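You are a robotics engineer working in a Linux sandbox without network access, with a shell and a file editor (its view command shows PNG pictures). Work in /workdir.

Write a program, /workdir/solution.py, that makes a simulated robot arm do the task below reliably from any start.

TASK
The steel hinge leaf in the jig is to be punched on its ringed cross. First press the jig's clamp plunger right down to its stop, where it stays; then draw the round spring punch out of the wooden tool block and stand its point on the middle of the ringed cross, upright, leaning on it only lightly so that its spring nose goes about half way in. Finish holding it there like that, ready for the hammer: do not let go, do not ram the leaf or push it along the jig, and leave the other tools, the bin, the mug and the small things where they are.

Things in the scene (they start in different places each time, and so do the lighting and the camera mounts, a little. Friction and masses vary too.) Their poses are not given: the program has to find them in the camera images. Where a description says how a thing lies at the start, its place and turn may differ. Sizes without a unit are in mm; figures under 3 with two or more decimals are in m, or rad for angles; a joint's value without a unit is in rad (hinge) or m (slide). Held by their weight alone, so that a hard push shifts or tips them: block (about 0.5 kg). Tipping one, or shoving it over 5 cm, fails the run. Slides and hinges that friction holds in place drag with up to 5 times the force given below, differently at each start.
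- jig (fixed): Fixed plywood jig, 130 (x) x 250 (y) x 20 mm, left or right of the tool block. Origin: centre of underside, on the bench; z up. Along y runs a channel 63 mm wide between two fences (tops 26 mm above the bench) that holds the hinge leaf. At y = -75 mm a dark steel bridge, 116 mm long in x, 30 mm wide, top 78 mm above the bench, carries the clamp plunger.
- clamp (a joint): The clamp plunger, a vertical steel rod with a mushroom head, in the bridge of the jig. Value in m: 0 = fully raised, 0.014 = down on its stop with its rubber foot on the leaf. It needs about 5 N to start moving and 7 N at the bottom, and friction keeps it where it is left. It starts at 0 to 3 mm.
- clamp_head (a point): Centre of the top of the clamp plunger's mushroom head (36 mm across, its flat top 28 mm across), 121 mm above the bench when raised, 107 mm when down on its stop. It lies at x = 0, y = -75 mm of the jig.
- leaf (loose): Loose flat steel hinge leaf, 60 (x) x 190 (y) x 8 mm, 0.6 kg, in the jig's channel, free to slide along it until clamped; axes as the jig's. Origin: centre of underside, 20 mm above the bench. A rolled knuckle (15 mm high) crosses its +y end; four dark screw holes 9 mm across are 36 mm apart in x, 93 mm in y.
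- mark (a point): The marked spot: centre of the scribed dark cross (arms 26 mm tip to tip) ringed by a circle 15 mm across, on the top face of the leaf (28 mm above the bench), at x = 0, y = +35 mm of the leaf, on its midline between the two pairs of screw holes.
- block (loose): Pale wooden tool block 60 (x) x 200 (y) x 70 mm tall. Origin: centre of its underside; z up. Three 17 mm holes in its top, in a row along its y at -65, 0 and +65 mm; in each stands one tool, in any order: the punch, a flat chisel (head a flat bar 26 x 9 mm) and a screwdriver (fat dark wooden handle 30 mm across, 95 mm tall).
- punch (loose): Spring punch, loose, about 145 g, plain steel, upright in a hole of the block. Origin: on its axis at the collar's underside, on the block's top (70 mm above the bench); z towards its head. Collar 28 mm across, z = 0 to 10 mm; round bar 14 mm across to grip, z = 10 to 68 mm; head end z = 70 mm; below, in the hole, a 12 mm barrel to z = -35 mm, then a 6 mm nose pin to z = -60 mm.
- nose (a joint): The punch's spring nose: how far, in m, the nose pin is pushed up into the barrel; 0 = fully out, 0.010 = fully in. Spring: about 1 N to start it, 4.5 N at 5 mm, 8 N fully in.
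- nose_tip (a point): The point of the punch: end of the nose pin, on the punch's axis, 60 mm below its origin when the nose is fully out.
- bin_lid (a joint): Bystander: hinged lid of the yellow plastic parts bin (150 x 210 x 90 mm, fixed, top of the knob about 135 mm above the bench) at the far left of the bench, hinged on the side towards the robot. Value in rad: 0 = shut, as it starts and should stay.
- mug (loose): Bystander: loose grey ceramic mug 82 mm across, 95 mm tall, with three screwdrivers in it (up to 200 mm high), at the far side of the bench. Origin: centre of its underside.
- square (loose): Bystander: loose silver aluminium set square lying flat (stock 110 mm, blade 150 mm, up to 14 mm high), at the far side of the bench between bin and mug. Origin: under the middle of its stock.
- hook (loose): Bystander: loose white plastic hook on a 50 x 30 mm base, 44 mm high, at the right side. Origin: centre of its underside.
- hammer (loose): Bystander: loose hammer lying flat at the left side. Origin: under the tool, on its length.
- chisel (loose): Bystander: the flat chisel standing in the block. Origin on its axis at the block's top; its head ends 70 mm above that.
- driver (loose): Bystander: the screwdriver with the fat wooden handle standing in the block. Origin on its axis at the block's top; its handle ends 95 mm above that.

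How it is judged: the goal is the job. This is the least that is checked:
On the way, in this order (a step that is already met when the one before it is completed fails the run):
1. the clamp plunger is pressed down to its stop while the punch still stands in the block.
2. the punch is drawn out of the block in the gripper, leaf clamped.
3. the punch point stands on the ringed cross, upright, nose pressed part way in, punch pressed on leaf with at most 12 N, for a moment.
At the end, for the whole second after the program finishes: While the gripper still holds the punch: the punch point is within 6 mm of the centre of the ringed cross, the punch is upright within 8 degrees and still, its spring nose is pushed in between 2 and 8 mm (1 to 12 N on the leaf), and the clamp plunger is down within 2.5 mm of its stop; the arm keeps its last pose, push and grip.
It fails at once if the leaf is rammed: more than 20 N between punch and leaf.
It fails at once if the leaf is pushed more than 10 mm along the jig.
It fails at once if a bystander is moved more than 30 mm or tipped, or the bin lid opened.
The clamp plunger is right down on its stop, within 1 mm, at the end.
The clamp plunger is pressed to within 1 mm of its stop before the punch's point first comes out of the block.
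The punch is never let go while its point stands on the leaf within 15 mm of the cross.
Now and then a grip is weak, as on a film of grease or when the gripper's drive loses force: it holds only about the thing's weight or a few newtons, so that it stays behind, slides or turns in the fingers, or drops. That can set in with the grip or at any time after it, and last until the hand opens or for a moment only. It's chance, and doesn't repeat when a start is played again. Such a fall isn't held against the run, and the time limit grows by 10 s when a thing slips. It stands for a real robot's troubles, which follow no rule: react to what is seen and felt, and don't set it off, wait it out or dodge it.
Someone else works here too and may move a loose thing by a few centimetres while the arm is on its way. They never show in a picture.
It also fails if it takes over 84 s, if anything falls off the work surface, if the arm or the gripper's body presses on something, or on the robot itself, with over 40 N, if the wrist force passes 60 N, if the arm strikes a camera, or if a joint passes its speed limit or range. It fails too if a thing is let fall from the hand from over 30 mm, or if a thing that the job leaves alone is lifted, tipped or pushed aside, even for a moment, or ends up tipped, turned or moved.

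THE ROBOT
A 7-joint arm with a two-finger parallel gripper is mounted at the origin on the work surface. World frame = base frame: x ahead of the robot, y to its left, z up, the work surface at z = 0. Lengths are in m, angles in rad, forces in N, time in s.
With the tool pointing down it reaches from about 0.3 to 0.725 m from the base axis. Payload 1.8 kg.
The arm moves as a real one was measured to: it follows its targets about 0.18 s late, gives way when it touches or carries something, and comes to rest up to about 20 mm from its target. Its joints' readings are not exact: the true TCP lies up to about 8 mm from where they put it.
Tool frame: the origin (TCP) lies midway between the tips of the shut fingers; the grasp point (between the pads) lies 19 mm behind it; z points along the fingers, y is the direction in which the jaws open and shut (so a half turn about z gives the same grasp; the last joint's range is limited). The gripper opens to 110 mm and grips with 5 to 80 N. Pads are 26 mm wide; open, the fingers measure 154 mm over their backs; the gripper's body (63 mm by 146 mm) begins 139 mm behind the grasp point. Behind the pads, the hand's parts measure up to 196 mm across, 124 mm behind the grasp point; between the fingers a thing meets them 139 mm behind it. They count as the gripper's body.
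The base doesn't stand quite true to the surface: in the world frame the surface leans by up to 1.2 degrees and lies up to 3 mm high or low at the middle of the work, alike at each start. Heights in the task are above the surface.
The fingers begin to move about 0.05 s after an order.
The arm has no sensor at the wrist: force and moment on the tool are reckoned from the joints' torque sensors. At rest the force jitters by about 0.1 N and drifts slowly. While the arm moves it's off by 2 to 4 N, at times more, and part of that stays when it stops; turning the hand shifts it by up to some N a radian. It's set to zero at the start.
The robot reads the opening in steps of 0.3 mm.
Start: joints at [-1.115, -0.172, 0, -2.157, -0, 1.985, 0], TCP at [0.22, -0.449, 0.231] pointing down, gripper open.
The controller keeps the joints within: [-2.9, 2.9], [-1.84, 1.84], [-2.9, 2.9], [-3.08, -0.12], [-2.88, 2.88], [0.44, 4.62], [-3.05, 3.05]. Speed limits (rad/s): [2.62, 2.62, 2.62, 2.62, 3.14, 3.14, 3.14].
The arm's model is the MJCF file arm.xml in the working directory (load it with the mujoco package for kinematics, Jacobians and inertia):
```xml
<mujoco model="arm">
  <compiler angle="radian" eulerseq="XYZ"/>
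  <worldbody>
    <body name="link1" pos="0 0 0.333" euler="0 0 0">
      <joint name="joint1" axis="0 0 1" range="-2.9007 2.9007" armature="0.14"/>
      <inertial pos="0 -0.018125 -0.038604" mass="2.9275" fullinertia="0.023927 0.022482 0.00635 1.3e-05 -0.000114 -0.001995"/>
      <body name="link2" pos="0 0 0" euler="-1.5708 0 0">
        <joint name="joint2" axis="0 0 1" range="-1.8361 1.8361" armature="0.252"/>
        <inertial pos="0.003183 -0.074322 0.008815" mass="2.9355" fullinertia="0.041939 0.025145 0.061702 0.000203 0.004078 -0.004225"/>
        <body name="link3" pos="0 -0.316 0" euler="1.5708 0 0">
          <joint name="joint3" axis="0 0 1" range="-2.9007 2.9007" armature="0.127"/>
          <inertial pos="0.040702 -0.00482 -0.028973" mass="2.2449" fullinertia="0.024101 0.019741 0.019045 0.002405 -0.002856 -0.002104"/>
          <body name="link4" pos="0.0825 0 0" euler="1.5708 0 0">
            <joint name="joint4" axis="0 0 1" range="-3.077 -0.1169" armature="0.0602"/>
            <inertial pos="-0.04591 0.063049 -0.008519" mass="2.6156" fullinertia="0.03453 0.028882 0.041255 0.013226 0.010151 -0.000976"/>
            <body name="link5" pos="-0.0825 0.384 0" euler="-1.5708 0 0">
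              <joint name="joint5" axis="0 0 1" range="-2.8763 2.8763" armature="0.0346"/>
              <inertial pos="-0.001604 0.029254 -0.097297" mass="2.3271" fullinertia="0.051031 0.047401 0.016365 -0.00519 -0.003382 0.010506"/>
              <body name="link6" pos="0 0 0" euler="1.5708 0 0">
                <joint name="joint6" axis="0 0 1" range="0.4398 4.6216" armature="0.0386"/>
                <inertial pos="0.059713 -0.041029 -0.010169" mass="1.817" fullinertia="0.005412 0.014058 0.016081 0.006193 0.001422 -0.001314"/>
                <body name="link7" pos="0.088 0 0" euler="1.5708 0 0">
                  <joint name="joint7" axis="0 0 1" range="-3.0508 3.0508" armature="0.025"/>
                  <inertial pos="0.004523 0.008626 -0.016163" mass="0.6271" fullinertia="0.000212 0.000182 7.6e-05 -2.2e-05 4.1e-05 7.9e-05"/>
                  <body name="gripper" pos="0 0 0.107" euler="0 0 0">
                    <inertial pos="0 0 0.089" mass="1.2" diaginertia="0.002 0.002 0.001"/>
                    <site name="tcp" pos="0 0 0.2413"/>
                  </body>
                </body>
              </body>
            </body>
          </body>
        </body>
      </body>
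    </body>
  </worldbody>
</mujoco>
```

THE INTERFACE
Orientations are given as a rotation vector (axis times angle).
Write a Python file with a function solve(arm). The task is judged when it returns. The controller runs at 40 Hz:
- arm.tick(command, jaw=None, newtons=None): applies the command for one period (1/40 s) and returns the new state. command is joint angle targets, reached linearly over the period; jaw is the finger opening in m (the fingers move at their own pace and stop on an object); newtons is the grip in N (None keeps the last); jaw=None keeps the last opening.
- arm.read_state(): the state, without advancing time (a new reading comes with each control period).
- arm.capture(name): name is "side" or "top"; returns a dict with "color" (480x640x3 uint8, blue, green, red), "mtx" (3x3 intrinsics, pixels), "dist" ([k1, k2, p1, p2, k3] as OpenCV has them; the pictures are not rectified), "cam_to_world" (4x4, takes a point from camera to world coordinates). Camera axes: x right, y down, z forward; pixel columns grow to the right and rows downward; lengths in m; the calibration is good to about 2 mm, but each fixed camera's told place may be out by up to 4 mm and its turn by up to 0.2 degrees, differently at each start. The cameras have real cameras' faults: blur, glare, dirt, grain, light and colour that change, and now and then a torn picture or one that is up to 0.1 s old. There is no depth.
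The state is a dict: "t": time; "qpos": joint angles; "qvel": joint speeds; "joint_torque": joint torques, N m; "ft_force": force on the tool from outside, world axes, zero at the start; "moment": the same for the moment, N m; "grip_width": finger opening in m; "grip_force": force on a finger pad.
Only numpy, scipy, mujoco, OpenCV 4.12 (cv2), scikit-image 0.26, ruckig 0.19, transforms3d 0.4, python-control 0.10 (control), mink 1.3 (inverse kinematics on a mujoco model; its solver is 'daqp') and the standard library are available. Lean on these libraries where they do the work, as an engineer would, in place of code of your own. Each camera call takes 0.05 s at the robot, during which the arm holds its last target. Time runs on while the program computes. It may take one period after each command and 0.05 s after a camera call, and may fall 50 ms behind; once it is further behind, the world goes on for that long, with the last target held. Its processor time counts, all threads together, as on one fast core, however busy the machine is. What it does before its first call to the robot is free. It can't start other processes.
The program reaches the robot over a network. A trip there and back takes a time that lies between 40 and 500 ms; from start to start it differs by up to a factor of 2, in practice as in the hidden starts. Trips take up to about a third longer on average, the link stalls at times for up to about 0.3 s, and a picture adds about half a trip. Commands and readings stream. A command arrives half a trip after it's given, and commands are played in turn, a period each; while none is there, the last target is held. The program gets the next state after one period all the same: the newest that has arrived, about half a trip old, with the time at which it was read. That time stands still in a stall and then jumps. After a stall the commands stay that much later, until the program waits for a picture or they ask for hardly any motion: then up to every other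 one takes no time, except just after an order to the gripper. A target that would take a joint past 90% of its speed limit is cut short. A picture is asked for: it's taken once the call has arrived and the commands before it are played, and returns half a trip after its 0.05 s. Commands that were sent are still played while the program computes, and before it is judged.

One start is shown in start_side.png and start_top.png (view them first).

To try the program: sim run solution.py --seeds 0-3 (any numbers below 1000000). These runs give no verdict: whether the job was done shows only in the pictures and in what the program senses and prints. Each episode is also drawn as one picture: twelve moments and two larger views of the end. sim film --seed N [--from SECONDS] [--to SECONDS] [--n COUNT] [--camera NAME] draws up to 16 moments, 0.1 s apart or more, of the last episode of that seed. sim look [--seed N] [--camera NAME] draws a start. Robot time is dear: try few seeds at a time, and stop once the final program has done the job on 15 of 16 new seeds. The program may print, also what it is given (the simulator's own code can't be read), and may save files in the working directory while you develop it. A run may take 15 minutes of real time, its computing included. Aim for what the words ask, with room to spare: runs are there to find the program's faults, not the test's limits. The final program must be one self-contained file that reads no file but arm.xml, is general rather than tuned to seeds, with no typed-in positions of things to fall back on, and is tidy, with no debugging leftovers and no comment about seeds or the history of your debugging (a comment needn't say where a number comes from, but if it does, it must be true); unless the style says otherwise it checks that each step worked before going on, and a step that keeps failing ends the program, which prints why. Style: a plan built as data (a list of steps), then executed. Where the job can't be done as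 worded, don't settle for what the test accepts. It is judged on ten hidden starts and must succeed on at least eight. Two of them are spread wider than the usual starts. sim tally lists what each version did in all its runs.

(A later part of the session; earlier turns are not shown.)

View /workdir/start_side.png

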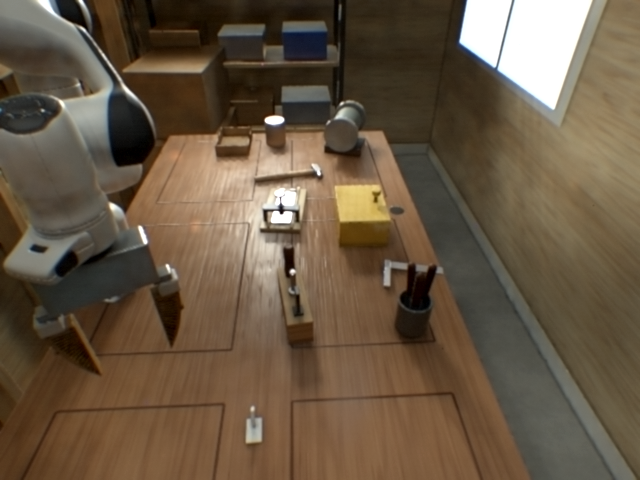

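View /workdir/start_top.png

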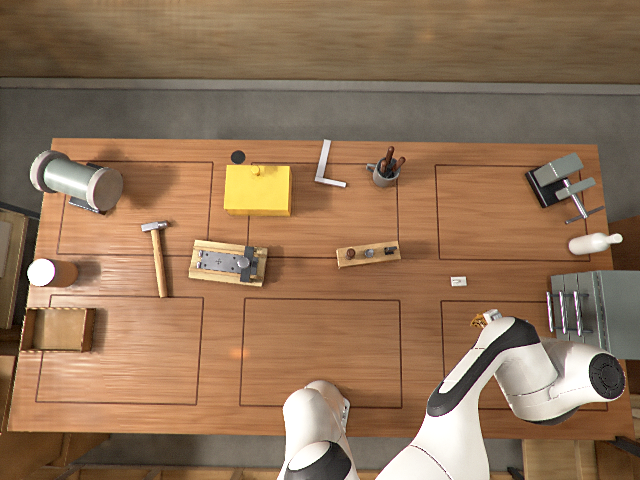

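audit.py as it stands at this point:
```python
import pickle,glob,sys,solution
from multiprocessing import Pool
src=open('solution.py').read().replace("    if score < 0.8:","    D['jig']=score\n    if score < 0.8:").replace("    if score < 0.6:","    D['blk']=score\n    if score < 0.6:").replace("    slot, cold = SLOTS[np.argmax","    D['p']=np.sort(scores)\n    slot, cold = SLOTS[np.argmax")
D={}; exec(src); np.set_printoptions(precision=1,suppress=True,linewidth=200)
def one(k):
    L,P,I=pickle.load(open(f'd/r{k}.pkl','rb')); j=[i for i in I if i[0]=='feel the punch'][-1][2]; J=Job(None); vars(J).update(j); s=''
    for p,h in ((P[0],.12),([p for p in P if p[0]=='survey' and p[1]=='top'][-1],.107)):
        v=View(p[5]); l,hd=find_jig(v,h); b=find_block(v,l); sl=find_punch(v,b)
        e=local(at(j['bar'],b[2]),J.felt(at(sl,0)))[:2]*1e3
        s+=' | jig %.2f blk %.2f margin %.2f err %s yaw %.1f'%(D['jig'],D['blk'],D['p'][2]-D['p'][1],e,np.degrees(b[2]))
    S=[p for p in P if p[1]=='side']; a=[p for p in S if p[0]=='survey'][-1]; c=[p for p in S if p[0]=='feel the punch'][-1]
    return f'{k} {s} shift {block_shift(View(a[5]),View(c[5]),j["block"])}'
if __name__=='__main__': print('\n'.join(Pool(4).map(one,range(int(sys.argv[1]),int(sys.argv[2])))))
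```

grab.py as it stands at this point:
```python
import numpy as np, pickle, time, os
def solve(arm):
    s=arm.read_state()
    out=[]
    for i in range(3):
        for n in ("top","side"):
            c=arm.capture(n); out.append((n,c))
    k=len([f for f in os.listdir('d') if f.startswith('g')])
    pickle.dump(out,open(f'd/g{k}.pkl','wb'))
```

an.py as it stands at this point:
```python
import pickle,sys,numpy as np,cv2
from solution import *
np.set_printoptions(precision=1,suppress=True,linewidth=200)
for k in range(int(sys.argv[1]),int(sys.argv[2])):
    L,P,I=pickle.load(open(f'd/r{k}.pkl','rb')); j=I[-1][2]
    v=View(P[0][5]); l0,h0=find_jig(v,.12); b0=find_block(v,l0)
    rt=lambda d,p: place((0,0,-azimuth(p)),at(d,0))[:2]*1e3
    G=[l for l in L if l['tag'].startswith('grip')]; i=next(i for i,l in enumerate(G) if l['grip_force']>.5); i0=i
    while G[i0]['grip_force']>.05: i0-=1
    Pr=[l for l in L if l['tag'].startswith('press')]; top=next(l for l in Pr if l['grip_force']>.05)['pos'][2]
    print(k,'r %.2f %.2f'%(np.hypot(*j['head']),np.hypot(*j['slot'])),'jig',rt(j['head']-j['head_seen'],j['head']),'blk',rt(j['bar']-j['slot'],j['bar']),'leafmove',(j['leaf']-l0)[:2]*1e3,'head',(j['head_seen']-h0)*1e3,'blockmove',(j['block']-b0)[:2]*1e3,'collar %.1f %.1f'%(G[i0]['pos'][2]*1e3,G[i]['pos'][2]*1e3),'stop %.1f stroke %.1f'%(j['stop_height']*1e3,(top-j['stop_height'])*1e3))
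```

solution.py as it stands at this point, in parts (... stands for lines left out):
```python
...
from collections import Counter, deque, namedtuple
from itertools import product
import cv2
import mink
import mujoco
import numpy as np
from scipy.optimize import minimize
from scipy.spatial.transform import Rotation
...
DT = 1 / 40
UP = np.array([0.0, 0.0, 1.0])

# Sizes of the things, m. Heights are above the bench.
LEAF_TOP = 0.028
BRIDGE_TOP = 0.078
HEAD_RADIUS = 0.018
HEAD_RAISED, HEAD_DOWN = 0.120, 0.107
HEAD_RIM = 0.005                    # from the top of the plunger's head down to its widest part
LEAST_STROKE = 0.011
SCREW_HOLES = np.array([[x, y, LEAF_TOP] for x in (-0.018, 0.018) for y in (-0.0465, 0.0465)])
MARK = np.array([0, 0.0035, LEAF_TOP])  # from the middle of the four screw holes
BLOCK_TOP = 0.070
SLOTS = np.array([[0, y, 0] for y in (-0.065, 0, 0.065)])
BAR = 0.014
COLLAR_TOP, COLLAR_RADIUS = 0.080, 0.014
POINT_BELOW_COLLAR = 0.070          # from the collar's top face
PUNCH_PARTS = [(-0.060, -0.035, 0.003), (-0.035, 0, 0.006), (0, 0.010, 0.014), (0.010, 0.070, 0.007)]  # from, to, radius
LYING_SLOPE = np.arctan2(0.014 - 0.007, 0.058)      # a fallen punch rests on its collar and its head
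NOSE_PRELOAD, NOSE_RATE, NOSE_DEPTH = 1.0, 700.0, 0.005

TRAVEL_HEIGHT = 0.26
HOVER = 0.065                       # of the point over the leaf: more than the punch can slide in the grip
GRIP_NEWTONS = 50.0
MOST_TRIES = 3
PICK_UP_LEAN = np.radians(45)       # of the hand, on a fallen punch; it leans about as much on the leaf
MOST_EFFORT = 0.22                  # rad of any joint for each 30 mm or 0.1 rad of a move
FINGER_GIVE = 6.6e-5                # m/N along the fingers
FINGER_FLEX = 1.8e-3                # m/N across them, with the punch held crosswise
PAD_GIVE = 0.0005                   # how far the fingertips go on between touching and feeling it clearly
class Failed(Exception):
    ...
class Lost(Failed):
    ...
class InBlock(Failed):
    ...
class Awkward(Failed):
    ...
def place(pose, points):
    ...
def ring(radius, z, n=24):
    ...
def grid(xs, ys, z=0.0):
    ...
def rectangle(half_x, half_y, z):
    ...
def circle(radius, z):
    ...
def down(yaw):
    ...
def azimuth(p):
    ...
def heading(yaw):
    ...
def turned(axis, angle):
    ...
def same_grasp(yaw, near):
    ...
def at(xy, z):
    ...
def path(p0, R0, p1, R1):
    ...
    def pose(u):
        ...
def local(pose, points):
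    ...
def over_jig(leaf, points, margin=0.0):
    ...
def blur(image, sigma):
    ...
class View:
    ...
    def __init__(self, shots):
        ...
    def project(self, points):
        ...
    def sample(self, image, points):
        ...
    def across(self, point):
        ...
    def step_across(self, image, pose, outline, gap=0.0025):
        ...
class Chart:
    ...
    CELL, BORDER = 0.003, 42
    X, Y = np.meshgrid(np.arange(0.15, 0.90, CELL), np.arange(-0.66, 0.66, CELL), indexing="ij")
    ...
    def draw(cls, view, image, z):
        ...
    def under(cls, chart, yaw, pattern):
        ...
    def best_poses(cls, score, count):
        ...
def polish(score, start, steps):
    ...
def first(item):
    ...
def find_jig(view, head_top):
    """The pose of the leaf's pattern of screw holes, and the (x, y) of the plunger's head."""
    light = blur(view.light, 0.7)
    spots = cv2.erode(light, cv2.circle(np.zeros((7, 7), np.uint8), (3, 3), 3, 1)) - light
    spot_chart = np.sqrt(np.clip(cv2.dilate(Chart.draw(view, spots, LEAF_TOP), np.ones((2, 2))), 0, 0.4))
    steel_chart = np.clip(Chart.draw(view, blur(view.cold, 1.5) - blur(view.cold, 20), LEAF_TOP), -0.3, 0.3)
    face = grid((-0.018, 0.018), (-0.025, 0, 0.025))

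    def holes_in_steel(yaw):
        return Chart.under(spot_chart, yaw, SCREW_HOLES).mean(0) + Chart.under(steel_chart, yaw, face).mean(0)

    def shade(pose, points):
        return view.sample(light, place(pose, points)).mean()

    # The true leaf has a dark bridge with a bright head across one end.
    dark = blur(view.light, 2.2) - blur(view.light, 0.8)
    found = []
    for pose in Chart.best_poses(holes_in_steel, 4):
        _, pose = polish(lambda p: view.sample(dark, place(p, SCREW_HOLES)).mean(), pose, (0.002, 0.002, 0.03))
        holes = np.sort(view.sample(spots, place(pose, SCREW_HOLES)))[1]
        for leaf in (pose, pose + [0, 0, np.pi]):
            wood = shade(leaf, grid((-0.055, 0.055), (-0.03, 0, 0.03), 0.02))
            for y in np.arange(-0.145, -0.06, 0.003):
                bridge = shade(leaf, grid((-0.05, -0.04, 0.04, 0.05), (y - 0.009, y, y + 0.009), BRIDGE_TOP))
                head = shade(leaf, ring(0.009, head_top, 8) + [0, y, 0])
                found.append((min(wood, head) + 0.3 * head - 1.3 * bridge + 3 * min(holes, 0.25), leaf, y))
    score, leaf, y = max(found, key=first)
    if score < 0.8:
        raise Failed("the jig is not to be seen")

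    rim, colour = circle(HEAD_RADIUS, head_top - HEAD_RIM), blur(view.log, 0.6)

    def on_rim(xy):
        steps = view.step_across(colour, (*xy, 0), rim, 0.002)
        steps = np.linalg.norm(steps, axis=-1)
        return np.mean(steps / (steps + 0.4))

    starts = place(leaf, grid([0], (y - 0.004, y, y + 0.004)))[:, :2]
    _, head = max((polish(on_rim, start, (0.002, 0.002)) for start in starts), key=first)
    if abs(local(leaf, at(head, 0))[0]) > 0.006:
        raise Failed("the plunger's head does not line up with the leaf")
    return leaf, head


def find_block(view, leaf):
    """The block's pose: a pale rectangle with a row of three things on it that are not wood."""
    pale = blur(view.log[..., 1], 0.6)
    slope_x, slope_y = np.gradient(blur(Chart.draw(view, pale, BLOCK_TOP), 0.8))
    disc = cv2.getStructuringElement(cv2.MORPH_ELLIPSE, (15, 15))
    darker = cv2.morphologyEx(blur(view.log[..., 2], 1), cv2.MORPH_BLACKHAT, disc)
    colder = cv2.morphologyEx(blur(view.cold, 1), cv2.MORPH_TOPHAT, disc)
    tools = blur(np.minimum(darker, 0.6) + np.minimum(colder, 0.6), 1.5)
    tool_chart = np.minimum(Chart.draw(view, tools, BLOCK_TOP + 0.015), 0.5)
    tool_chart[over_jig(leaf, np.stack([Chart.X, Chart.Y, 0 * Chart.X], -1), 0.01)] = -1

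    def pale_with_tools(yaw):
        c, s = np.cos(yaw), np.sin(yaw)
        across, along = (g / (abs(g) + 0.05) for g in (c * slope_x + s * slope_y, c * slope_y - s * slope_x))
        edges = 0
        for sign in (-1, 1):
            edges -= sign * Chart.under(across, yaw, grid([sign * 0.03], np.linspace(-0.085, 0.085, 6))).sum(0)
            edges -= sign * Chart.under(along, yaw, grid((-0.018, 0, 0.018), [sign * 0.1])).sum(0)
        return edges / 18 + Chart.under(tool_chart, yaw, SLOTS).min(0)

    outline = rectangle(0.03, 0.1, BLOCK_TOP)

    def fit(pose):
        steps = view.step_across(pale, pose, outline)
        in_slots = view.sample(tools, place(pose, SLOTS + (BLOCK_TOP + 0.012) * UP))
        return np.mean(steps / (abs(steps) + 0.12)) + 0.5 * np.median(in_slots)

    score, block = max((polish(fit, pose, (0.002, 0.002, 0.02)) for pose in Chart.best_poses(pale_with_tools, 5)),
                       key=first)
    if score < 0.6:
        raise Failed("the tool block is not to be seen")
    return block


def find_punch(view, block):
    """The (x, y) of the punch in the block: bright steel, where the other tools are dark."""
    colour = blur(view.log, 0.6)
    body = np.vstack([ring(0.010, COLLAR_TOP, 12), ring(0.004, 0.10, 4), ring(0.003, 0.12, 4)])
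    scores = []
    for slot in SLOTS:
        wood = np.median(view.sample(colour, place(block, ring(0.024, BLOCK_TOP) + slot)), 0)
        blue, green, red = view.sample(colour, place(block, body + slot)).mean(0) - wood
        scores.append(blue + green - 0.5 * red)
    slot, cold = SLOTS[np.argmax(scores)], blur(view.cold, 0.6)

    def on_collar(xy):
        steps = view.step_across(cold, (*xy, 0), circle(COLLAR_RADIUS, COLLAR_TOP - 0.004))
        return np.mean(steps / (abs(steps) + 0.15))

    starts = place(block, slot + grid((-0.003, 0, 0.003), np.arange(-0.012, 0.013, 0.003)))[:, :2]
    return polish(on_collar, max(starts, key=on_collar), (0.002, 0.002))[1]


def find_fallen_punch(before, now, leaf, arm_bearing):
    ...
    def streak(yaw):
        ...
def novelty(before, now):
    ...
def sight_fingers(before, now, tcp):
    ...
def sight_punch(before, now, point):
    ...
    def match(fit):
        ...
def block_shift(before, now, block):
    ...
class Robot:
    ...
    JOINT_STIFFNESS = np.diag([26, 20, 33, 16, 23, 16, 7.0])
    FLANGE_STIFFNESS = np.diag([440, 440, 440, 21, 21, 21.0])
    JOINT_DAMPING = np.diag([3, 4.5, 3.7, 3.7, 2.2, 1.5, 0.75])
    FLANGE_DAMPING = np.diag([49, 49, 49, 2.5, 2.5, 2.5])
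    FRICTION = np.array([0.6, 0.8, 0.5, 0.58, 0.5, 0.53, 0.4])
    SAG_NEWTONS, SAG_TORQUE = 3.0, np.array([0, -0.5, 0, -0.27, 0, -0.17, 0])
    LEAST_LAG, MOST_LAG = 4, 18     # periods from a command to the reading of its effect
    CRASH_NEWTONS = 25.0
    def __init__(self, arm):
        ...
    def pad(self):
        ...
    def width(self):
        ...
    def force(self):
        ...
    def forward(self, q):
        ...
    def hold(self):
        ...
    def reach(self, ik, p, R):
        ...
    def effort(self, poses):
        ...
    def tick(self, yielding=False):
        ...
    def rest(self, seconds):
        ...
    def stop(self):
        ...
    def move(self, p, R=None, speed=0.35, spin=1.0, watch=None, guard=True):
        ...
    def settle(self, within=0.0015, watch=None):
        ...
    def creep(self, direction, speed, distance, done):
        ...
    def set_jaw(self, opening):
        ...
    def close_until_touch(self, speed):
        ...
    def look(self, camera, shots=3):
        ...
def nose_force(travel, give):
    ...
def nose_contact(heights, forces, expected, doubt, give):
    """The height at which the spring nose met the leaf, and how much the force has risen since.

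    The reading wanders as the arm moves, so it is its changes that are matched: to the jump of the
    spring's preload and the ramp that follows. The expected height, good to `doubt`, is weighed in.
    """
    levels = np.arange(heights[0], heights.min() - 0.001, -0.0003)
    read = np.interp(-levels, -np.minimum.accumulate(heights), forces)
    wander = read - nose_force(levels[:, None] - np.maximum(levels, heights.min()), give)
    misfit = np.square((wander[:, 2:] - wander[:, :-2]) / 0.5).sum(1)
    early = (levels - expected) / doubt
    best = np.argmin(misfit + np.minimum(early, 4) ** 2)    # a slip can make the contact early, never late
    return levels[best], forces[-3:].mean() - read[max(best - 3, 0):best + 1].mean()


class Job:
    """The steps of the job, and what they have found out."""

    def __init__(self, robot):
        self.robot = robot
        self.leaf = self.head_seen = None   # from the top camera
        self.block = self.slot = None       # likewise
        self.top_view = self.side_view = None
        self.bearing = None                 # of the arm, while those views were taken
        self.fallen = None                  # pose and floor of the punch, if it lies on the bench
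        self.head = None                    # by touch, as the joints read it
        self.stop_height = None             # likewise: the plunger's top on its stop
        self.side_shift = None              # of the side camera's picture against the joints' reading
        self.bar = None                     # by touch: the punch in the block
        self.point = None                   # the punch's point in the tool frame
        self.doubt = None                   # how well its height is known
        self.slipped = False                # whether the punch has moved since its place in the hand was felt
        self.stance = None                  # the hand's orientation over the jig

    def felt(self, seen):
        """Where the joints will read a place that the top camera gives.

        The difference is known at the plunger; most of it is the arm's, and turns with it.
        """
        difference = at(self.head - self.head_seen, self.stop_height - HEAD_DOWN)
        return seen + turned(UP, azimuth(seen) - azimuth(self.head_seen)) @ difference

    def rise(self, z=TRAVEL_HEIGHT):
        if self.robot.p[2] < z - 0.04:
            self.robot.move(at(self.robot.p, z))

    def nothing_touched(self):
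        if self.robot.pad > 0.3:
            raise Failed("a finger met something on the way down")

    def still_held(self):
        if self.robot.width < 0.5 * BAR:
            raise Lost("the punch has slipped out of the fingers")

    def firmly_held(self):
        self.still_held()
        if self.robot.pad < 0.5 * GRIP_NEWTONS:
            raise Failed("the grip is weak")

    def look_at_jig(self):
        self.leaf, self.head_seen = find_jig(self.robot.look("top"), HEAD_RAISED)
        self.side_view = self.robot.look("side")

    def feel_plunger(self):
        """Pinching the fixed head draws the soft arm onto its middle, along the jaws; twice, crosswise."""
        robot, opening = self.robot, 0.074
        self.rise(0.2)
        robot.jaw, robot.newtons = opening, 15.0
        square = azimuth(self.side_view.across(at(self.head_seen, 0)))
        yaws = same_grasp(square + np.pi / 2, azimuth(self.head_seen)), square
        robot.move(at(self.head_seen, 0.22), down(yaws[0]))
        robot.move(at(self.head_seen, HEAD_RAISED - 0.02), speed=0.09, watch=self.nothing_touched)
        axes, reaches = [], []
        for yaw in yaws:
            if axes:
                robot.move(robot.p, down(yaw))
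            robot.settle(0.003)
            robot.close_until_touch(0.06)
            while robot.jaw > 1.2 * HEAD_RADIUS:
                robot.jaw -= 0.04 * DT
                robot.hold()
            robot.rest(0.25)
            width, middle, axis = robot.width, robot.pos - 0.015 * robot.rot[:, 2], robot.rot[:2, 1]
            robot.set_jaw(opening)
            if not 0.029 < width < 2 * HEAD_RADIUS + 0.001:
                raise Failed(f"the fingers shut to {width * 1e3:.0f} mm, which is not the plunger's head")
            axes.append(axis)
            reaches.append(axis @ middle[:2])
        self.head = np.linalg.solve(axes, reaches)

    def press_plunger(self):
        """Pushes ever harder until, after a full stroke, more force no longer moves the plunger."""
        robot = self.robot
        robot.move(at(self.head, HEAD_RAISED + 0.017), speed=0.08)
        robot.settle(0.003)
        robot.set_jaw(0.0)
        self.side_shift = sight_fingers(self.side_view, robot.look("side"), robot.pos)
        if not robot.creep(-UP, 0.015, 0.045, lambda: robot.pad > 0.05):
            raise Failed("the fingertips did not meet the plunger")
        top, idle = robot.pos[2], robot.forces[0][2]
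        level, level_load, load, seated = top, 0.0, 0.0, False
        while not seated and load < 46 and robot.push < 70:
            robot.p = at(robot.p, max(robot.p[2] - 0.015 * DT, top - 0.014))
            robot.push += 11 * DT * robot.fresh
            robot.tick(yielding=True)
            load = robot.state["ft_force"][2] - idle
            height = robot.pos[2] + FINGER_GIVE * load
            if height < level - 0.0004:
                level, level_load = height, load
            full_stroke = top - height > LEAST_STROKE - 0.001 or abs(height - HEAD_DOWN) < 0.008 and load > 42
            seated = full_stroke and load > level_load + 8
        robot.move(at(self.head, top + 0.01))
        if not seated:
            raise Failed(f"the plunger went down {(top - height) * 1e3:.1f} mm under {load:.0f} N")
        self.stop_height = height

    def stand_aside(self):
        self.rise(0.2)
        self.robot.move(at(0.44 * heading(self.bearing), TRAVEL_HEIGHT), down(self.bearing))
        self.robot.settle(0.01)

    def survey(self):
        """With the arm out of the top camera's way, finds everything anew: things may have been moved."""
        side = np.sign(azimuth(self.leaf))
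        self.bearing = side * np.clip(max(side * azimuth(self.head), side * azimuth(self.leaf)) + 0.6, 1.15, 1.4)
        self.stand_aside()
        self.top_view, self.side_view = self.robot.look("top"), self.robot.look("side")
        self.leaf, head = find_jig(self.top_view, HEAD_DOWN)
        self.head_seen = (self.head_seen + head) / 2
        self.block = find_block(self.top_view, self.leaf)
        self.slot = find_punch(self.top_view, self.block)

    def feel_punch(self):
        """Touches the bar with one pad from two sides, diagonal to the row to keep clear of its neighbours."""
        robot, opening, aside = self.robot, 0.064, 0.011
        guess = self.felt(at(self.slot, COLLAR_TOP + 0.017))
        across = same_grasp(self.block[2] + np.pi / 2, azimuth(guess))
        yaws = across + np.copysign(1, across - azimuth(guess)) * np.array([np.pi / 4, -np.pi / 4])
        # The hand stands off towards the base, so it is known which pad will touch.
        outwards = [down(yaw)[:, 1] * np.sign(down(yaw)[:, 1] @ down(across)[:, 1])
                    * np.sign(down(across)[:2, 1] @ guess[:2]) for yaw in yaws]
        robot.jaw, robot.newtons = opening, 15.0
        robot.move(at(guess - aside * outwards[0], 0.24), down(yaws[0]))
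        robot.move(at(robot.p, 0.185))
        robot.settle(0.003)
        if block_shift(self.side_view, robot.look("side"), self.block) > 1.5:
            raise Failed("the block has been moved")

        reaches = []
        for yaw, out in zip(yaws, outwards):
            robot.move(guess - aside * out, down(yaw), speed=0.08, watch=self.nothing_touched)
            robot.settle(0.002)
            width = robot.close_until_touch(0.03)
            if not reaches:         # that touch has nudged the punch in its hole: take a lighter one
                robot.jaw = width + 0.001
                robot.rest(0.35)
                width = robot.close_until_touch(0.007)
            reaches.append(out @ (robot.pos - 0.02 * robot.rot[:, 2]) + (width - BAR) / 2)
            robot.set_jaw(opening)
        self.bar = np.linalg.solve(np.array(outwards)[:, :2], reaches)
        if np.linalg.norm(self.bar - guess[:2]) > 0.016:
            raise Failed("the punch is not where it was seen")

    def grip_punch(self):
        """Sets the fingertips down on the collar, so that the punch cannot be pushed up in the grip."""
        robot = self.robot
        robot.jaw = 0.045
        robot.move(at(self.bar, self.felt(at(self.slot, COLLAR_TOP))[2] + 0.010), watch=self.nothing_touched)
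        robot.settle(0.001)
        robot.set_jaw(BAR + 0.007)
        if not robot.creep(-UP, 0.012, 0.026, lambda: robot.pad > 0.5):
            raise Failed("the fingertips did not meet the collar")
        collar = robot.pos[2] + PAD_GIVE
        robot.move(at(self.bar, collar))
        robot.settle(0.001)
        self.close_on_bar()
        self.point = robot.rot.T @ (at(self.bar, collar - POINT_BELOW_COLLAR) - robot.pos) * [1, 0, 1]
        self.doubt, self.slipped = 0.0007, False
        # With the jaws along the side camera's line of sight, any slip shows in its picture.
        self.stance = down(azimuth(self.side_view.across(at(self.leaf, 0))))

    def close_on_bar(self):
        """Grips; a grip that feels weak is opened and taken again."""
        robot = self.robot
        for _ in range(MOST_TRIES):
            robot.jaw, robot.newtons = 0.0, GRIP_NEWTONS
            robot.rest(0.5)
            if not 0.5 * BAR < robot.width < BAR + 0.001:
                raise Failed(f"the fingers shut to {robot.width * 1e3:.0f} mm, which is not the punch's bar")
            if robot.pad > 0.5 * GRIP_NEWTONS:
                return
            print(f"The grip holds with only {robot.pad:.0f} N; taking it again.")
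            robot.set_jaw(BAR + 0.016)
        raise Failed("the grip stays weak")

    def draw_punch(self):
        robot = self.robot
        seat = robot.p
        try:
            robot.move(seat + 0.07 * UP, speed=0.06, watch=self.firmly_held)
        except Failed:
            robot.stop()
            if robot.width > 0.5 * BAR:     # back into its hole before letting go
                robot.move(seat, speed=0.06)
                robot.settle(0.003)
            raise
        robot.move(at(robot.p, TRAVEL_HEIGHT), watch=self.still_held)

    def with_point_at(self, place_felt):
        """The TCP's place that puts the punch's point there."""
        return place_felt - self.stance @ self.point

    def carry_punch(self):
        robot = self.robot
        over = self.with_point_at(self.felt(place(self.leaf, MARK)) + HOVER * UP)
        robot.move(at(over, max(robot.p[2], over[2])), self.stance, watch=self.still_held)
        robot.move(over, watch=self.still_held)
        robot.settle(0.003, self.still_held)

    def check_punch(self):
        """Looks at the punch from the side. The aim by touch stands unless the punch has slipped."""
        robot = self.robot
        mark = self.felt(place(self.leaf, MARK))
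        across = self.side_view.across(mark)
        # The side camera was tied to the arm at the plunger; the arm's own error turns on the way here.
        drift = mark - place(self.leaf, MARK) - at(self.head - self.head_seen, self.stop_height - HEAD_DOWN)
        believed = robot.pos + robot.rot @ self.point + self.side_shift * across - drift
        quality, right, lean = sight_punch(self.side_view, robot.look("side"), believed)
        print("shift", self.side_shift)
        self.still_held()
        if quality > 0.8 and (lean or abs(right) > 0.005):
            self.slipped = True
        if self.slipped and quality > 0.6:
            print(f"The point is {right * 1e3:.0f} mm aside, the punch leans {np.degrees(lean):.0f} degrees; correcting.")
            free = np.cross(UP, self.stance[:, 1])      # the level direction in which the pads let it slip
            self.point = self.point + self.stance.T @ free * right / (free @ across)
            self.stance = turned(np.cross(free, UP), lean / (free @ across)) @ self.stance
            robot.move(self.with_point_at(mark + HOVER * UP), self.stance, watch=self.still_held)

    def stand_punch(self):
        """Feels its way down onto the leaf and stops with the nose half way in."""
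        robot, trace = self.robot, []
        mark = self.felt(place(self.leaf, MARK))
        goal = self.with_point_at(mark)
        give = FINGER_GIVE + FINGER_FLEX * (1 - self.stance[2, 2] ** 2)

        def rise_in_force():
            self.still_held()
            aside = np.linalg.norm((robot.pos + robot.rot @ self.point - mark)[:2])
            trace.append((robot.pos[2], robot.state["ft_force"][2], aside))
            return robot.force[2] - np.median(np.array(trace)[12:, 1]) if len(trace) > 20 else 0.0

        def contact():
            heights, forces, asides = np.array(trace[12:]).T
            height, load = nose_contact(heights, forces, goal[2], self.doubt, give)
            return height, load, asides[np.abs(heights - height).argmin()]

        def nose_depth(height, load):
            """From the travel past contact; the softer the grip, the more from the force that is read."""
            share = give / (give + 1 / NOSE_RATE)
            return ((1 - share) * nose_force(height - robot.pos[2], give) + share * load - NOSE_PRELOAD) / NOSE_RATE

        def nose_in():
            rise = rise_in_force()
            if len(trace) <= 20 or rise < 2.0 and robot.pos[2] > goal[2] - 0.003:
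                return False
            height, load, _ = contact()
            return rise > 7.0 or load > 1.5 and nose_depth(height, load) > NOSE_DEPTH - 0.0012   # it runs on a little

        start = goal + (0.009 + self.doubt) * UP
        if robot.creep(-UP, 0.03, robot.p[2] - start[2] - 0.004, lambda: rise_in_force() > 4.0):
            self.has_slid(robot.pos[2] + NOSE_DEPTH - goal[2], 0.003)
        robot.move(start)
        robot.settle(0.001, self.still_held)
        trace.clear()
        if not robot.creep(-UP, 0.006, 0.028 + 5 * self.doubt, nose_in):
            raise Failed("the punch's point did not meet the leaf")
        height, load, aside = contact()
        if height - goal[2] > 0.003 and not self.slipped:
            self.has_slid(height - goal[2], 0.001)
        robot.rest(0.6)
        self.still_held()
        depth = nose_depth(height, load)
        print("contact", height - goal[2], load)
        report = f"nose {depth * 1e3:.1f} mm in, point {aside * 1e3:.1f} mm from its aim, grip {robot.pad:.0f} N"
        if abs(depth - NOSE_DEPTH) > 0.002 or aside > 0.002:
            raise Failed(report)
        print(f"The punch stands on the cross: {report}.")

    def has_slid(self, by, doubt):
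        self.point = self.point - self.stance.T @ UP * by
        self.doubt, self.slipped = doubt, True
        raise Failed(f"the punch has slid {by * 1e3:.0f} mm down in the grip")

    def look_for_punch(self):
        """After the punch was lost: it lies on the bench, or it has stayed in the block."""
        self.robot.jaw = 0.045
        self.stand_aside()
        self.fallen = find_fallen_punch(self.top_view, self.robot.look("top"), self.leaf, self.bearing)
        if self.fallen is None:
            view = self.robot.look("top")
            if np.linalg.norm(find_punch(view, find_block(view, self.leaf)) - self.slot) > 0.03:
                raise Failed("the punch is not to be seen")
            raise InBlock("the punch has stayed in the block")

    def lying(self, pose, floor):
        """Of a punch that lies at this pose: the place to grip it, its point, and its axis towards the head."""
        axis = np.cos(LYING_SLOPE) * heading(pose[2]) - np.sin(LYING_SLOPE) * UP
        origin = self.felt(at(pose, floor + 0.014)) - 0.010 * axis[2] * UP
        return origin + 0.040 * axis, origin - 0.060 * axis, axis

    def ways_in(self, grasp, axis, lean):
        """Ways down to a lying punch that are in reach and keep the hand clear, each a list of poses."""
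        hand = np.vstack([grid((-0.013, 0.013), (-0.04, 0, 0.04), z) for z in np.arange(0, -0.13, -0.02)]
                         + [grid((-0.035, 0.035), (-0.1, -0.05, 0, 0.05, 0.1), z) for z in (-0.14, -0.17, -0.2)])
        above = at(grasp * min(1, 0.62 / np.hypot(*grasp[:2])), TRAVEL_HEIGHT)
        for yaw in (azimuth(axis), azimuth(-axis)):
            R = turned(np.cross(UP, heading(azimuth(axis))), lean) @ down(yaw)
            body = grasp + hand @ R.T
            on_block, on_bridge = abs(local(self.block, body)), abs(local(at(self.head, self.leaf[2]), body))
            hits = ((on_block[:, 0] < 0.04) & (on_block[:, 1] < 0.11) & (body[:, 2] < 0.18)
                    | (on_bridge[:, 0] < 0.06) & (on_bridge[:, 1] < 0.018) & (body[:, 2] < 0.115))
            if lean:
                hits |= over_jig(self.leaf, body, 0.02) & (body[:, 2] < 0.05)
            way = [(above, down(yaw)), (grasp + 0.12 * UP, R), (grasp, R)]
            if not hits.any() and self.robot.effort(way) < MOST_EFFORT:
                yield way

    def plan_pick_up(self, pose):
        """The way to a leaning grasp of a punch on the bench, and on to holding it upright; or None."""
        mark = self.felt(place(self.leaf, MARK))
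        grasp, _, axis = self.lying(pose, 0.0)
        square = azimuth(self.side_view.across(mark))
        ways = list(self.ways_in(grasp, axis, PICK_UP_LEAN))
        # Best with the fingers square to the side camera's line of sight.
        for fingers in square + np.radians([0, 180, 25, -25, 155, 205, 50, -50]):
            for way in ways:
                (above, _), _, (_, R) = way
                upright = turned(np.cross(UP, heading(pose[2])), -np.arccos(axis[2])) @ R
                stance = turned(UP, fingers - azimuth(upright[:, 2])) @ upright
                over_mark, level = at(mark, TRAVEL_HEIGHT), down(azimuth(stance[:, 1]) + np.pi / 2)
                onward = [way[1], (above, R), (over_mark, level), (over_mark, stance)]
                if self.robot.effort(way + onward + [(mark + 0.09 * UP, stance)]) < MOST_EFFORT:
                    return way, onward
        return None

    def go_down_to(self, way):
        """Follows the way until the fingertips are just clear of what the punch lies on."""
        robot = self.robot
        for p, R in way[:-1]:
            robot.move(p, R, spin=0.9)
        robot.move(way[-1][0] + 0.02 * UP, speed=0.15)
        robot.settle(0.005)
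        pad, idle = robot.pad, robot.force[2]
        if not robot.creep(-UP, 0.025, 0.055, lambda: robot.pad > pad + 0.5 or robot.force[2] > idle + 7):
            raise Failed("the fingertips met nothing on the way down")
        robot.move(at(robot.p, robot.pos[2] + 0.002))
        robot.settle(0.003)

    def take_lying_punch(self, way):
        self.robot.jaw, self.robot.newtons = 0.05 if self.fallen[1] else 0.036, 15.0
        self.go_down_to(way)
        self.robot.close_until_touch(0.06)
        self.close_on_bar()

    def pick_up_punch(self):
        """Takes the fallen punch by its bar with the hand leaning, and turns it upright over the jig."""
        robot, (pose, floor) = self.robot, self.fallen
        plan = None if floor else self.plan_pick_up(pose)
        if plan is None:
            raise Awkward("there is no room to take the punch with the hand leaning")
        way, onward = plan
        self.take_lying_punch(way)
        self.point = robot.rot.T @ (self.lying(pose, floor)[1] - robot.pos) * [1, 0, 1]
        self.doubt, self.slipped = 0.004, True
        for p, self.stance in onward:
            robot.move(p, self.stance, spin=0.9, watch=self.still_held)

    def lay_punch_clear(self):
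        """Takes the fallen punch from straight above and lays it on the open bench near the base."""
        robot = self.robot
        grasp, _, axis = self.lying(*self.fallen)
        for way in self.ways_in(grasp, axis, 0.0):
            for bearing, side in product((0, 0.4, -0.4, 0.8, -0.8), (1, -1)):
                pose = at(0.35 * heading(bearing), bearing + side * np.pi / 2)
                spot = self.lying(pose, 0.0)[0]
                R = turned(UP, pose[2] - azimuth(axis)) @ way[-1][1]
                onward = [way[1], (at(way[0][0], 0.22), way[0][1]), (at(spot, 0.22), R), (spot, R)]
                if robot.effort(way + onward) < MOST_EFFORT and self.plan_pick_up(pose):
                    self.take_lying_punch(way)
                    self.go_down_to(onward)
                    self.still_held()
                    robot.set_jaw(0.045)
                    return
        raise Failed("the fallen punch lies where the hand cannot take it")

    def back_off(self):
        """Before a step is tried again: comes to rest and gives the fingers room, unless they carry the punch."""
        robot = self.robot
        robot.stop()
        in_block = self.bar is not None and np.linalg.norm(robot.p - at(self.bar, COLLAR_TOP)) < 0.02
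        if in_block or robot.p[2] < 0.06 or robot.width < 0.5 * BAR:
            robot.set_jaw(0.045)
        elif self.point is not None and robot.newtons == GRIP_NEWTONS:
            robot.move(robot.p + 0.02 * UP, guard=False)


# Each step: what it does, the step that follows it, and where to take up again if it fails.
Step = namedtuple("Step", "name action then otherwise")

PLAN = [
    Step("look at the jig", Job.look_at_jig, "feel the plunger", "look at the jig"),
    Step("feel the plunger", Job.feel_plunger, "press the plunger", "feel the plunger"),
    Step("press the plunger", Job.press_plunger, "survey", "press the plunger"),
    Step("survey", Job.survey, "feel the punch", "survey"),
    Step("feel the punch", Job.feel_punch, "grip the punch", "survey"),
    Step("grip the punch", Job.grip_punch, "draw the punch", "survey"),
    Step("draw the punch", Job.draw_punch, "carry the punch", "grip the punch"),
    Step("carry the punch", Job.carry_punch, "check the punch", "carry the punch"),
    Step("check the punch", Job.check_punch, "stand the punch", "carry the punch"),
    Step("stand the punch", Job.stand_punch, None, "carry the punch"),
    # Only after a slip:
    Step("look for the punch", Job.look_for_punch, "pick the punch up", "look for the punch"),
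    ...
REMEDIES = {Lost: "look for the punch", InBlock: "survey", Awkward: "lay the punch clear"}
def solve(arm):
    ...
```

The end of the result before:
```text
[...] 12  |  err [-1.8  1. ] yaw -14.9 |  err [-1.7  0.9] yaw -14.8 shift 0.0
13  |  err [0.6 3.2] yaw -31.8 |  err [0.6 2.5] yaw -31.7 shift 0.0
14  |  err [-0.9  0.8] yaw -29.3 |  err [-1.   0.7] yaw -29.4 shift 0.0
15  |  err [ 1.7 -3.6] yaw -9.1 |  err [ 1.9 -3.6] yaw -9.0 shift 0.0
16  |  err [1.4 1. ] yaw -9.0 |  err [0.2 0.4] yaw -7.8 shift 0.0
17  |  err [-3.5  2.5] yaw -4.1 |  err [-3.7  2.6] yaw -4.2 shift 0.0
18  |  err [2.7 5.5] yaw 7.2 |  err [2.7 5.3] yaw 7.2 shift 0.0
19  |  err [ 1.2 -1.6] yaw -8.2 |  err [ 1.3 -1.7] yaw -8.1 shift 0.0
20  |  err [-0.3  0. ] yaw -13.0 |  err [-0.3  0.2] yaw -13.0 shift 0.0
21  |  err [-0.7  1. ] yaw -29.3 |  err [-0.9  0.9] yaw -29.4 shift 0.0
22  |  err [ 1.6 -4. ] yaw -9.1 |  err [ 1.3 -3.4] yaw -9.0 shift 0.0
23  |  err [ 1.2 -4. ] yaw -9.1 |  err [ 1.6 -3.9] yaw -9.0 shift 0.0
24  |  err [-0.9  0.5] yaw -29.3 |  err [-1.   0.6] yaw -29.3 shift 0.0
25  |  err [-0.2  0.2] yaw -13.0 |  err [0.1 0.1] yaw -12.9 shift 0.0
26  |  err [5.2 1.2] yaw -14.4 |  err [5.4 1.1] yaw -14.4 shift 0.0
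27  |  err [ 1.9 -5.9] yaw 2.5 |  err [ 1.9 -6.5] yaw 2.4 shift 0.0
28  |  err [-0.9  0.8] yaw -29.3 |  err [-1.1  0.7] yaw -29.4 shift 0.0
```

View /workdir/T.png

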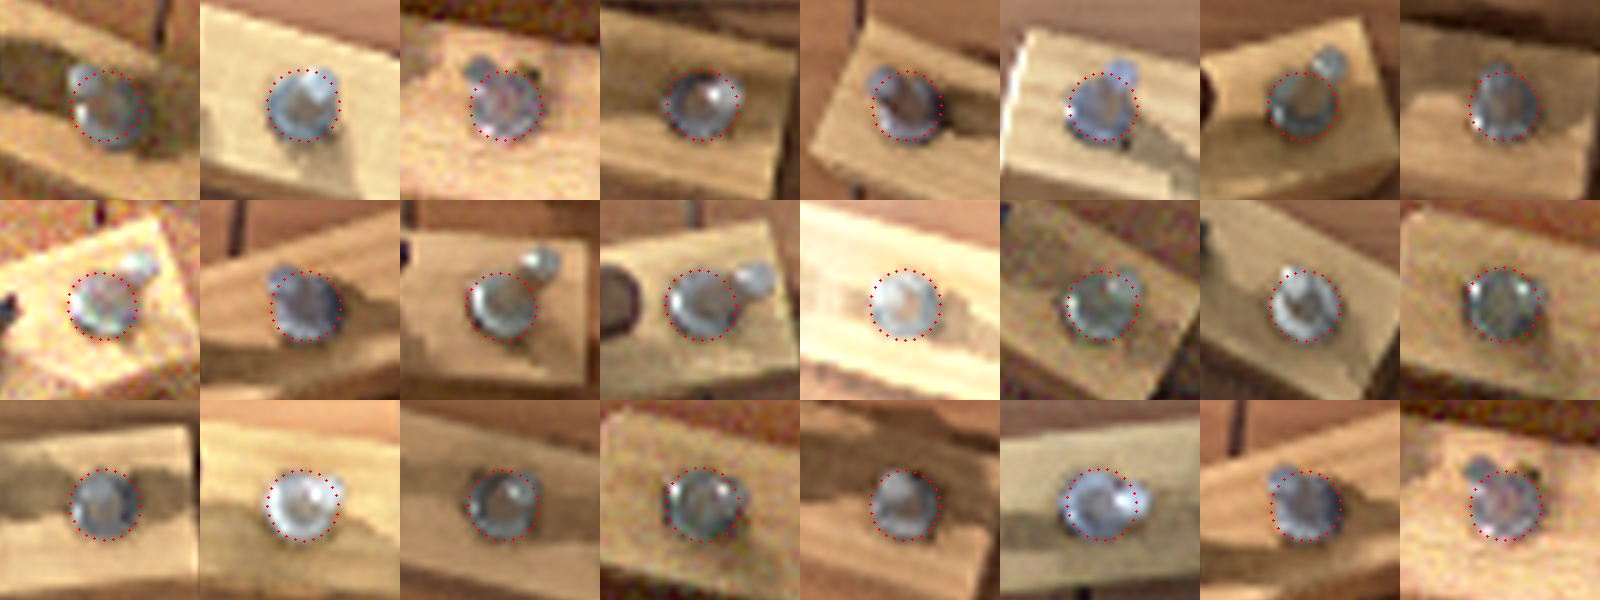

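```bash
cd /workdir; python - <<'E'
exec(open('ed.py').read())
rep('''            full_stroke = top - height > LEAST_STROKE - 0.001 or abs(height - HEAD_DOWN) < 0.008 and load > 42
            seated = full_stroke and load > level_load + 8
''','''            stroke_done = top - height > LEAST_STROKE - 0.001
            stalled = load > level_load + 8
            # Beyond the most that it can drag, only the stop holds it; it may have been down already.
            overloaded = load > PLUNGER_MOST_NEWTONS + 8
            seated = stroke_done and (stalled or overloaded) or overloaded and height < HEAD_DOWN + 0.007
''')
rep("load < 46 and robot.push < 70","load < PLUNGER_MOST_NEWTONS + 10 and robot.push < 70")
rep("LEAST_STROKE = 0.011\n","LEAST_STROKE = 0.011\nPLUNGER_MOST_NEWTONS = 35.0\n")
rep('''            robot.stop()
            if robot.width > 0.5 * BAR:     # back into its hole before letting go
                robot.move(seat, speed=0.06)
                robot.settle(0.003)
            raise
''','''            robot.stop()
            self.still_held()
            robot.move(seat, speed=0.06, watch=self.still_held)     # back into its hole before letting go
            robot.settle(0.003)
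            raise
''')
rep("HOVER = 0.065                       # of the point over the leaf: more than the punch can slide in the grip","HOVER = 0.045                       # of the point over the leaf, where the punch is looked at")
between("        in_block = self.bar is not None","\n\n# Each step",'''        holding = robot.jaw == 0 and robot.width > 0.5 * BAR
        in_block = self.bar is not None and np.linalg.norm(robot.p - at(self.bar, COLLAR_TOP)) < 0.02
        on_bench = robot.p[2] < 0.06
        if holding and not in_block and not on_bench:
            robot.move(robot.p + 0.02 * UP, guard=False)
        else:
            robot.set_jaw(max(robot.jaw, 0.045))
''')
rep("        self.robot.jaw = 0.045\n        self.stand_aside()","        self.stand_aside()")
rep('''    def feel_plunger(''','''    def clear_view(self):
        self.bearing = 1.4 if self.bearing else -1.4
        self.stand_aside()

    def feel_plunger(''')
rep('"feel the plunger", "look at the jig"),','"feel the plunger", "clear the view"),')
rep('''    # Only after a slip:
''','''    # Only after trouble:
    Step("clear the view", Job.clear_view, "look at the jig", "look at the jig"),
''')
import re
s=re.sub(r'\n *print\("(sight|shift|contact|fallen)".*','',s)
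rep('''        self.fallen = find_fallen_punch(self.top_view, self.robot.look("top"), self.leaf, self.bearing)
        if self.fallen is None:
            view = self.robot.look("top")
''','''        view = self.robot.look("top")
        self.fallen = find_fallen_punch(self.top_view, view, self.leaf, self.bearing)
        if self.fallen is None:
''')
save()
E
sim run grab.py --seeds 100-123 >/dev/null; cat > aud2.py <<'E'
import pickle,glob,sys
src=open('solution.py').read().replace("    if score < 0.8:","    D['jig']=score\n    if score < 0.8:").replace("    if score < 0.6:","    D['blk']=score\n    if score < 0.6:").replace("    slot, cold = SLOTS","    D['p']=np.sort(scores)\n    slot, cold = SLOTS")
D={}; exec(src); np.set_printoptions(precision=2,suppress=True,linewidth=200); R=[]
for k in [0]+list(range(14,38)):
    o=pickle.load(open(f'd/g{k}.pkl','rb')); v=View([c for n,c in o if n=='top'])
    try: l,h=find_jig(v,.12); b=find_block(v,l); sl=find_punch(v,b)
    except Failed as e: print(k,e,D); l=b=np.array([.5,0,0]); h=sl=l[:2]
    print(k,'jig %.2f blk %.2f margin %.2f'%(D['jig'],D['blk'],D['p'][2]-D['p'][1]),l,b,local(l,at(h,0))[:2]*1e3,'r %.2f %.2f'%(np.hypot(*h),np.hypot(*sl)))
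    im=cv2.resize((np.exp(v.log)-12).astype('u1'),None,fx=2,fy=2,interpolation=cv2.INTER_CUBIC)
    for P,c in((at(sl,0)+ring(.014,.076),(0,0,255)),(at(h,0)+ring(.018,.115),(0,0,255)),(place(l,SCREW_HOLES),(0,255,0)),(place(b,rectangle(.03,.1,.07)[0]).reshape(-1,3),(255,0,0))):
        for u in v.project(P): im[tuple(np.rint((u+.5)*2-.5).astype(int)[::-1])]=c
    row=[]
    for c in (place(l,[0,-.03,.03]),place(b,[0,0,.07])):
        u=(v.project(c)*2).astype(int); row.append(im[u[1]-80:u[1]+80,u[0]-90:u[0]+90].copy())
    cv2.putText(row[0],str(k),(3,14),0,.5,(0,255,0)); R.append(np.hstack(row))
cv2.imwrite('T.png',np.vstack([np.hstack(R[i:i+5]) for i in range(0,25,5)]))
E
python aud2.py
```

View /workdir/T.png

```text
0 jig 1.68 blk 0.73 margin 0.24 [ 0.39 -0.21 -0.71] [ 0.55  0.18 -0.21] [   0.14 -115.5 ] r 0.43 0.55
14 jig 1.89 blk 1.08 margin 0.97 [ 0.57 -0.13 -0.53] [0.64 0.21 0.06] [   0.76 -122.41] r 0.56 0.67
15 jig 1.94 blk 0.96 margin 0.57 [0.45 0.29 0.08] [ 0.53 -0.2  -0.09] [  -0.57 -116.27] r 0.49 0.57
16 jig 1.59 blk 1.16 margin 0.85 [0.49 0.31 0.21] [ 0.42 -0.1   0.06] [   2.38 -104.44] r 0.55 0.45
17 jig 1.93 blk 1.21 margin 0.95 [ 0.43 -0.22 -0.11] [0.48 0.15 0.07] [  0.88 -91.24] r 0.52 0.49
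18 jig 1.85 blk 1.12 margin 1.32 [ 0.6  -0.26 -0.27] [ 0.55  0.13 -0.05] [  0.53 -88.34] r 0.67 0.56
19 jig 1.70 blk 1.16 margin 0.65 [ 0.63 -0.11 -0.06] [ 0.62  0.17 -0.05] [   0.5 -105.8] r 0.66 0.65
20 jig 2.04 blk 1.15 margin 1.28 [ 0.63 -0.19  0.21] [0.6  0.15 0.38] [  0.96 -94.58] r 0.71 0.62
21 jig 1.87 blk 1.24 margin 1.59 [0.46 0.31 0.09] [ 0.52 -0.13 -0.11] [   1.43 -108.78] r 0.51 0.53
22 jig 1.72 blk 1.25 margin 0.85 [ 0.48 -0.26 -0.41] [ 0.5   0.06 -0.03] [   1.24 -104.95] r 0.56 0.52
23 jig 2.13 blk 1.10 margin 0.87 [ 0.61  0.09 -0.18] [ 0.58 -0.29 -0.06] [   2.1  -121.68] r 0.60 0.63
24 jig 1.71 blk 1.01 margin 0.90 [0.49 0.24 0.09] [ 0.61 -0.22  0.22] [   0.35 -106.58] r 0.51 0.68
25 jig 2.05 blk 1.14 margin 1.31 [ 0.41 -0.29 -0.3 ] [ 0.62  0.01 -0.09] [  1.19 -99.71] r 0.54 0.63
26 jig 1.85 blk 1.17 margin 0.48 [ 0.48 -0.17 -0.23] [ 0.44  0.18 -0.06] [  0.74 -87.27] r 0.53 0.51
27 jig 1.85 blk 1.04 margin 0.43 [ 0.47 -0.13  0.17] [ 0.47  0.31 -0.13] [   1.02 -104.65] r 0.54 0.54
28 jig 1.94 blk 0.97 margin 1.25 [ 0.54  0.22 -0.02] [ 0.49 -0.23 -0.15] [  2.73 -92.64] r 0.56 0.55
29 jig 1.52 blk 1.09 margin 0.54 [0.34 0.24 0.64] [ 0.57 -0.06  0.36] [  2.2  -93.41] r 0.44 0.58
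30 jig 1.51 blk 1.09 margin 0.63 [ 0.47 -0.02  0.9 ] [0.31 0.29 0.61] [   1.59 -100.35] r 0.55 0.43
31 jig 2.04 blk 1.24 margin 0.93 [ 0.52 -0.12  0.11] [0.4  0.22 0.13] [   2.03 -117.82] r 0.59 0.49
32 jig 1.33 blk 1.21 margin 0.36 [ 0.52  0.27 -0.37] [ 0.51 -0.06  0.14] [  1.58 -89.13] r 0.53 0.50
33 jig 1.98 blk 1.10 margin 1.29 [ 0.58 -0.12  0.15] [0.43 0.15 0.07] [  1.2  -91.22] r 0.63 0.46
34 jig 2.08 blk 1.19 margin 1.17 [ 0.53 -0.13  0.44] [0.36 0.27 0.24] [  1.04 -87.92] r 0.60 0.48
35 jig 1.56 blk 1.11 margin 0.51 [ 0.46 -0.11 -0.14] [ 0.53  0.29 -0.28] [   1.74 -113.15] r 0.50 0.57
36 jig 1.90 blk 1.22 margin 0.65 [ 0.5  -0.31 -0.24] [ 0.51  0.1  -0.34] [  2.06 -88.09] r 0.62 0.50
37 jig 1.82 blk 0.89 margin 0.29 [0.42 0.34 0.04] [ 0.6  -0.13  0.1 ] [   1.12 -104.92] r 0.48 0.61
```

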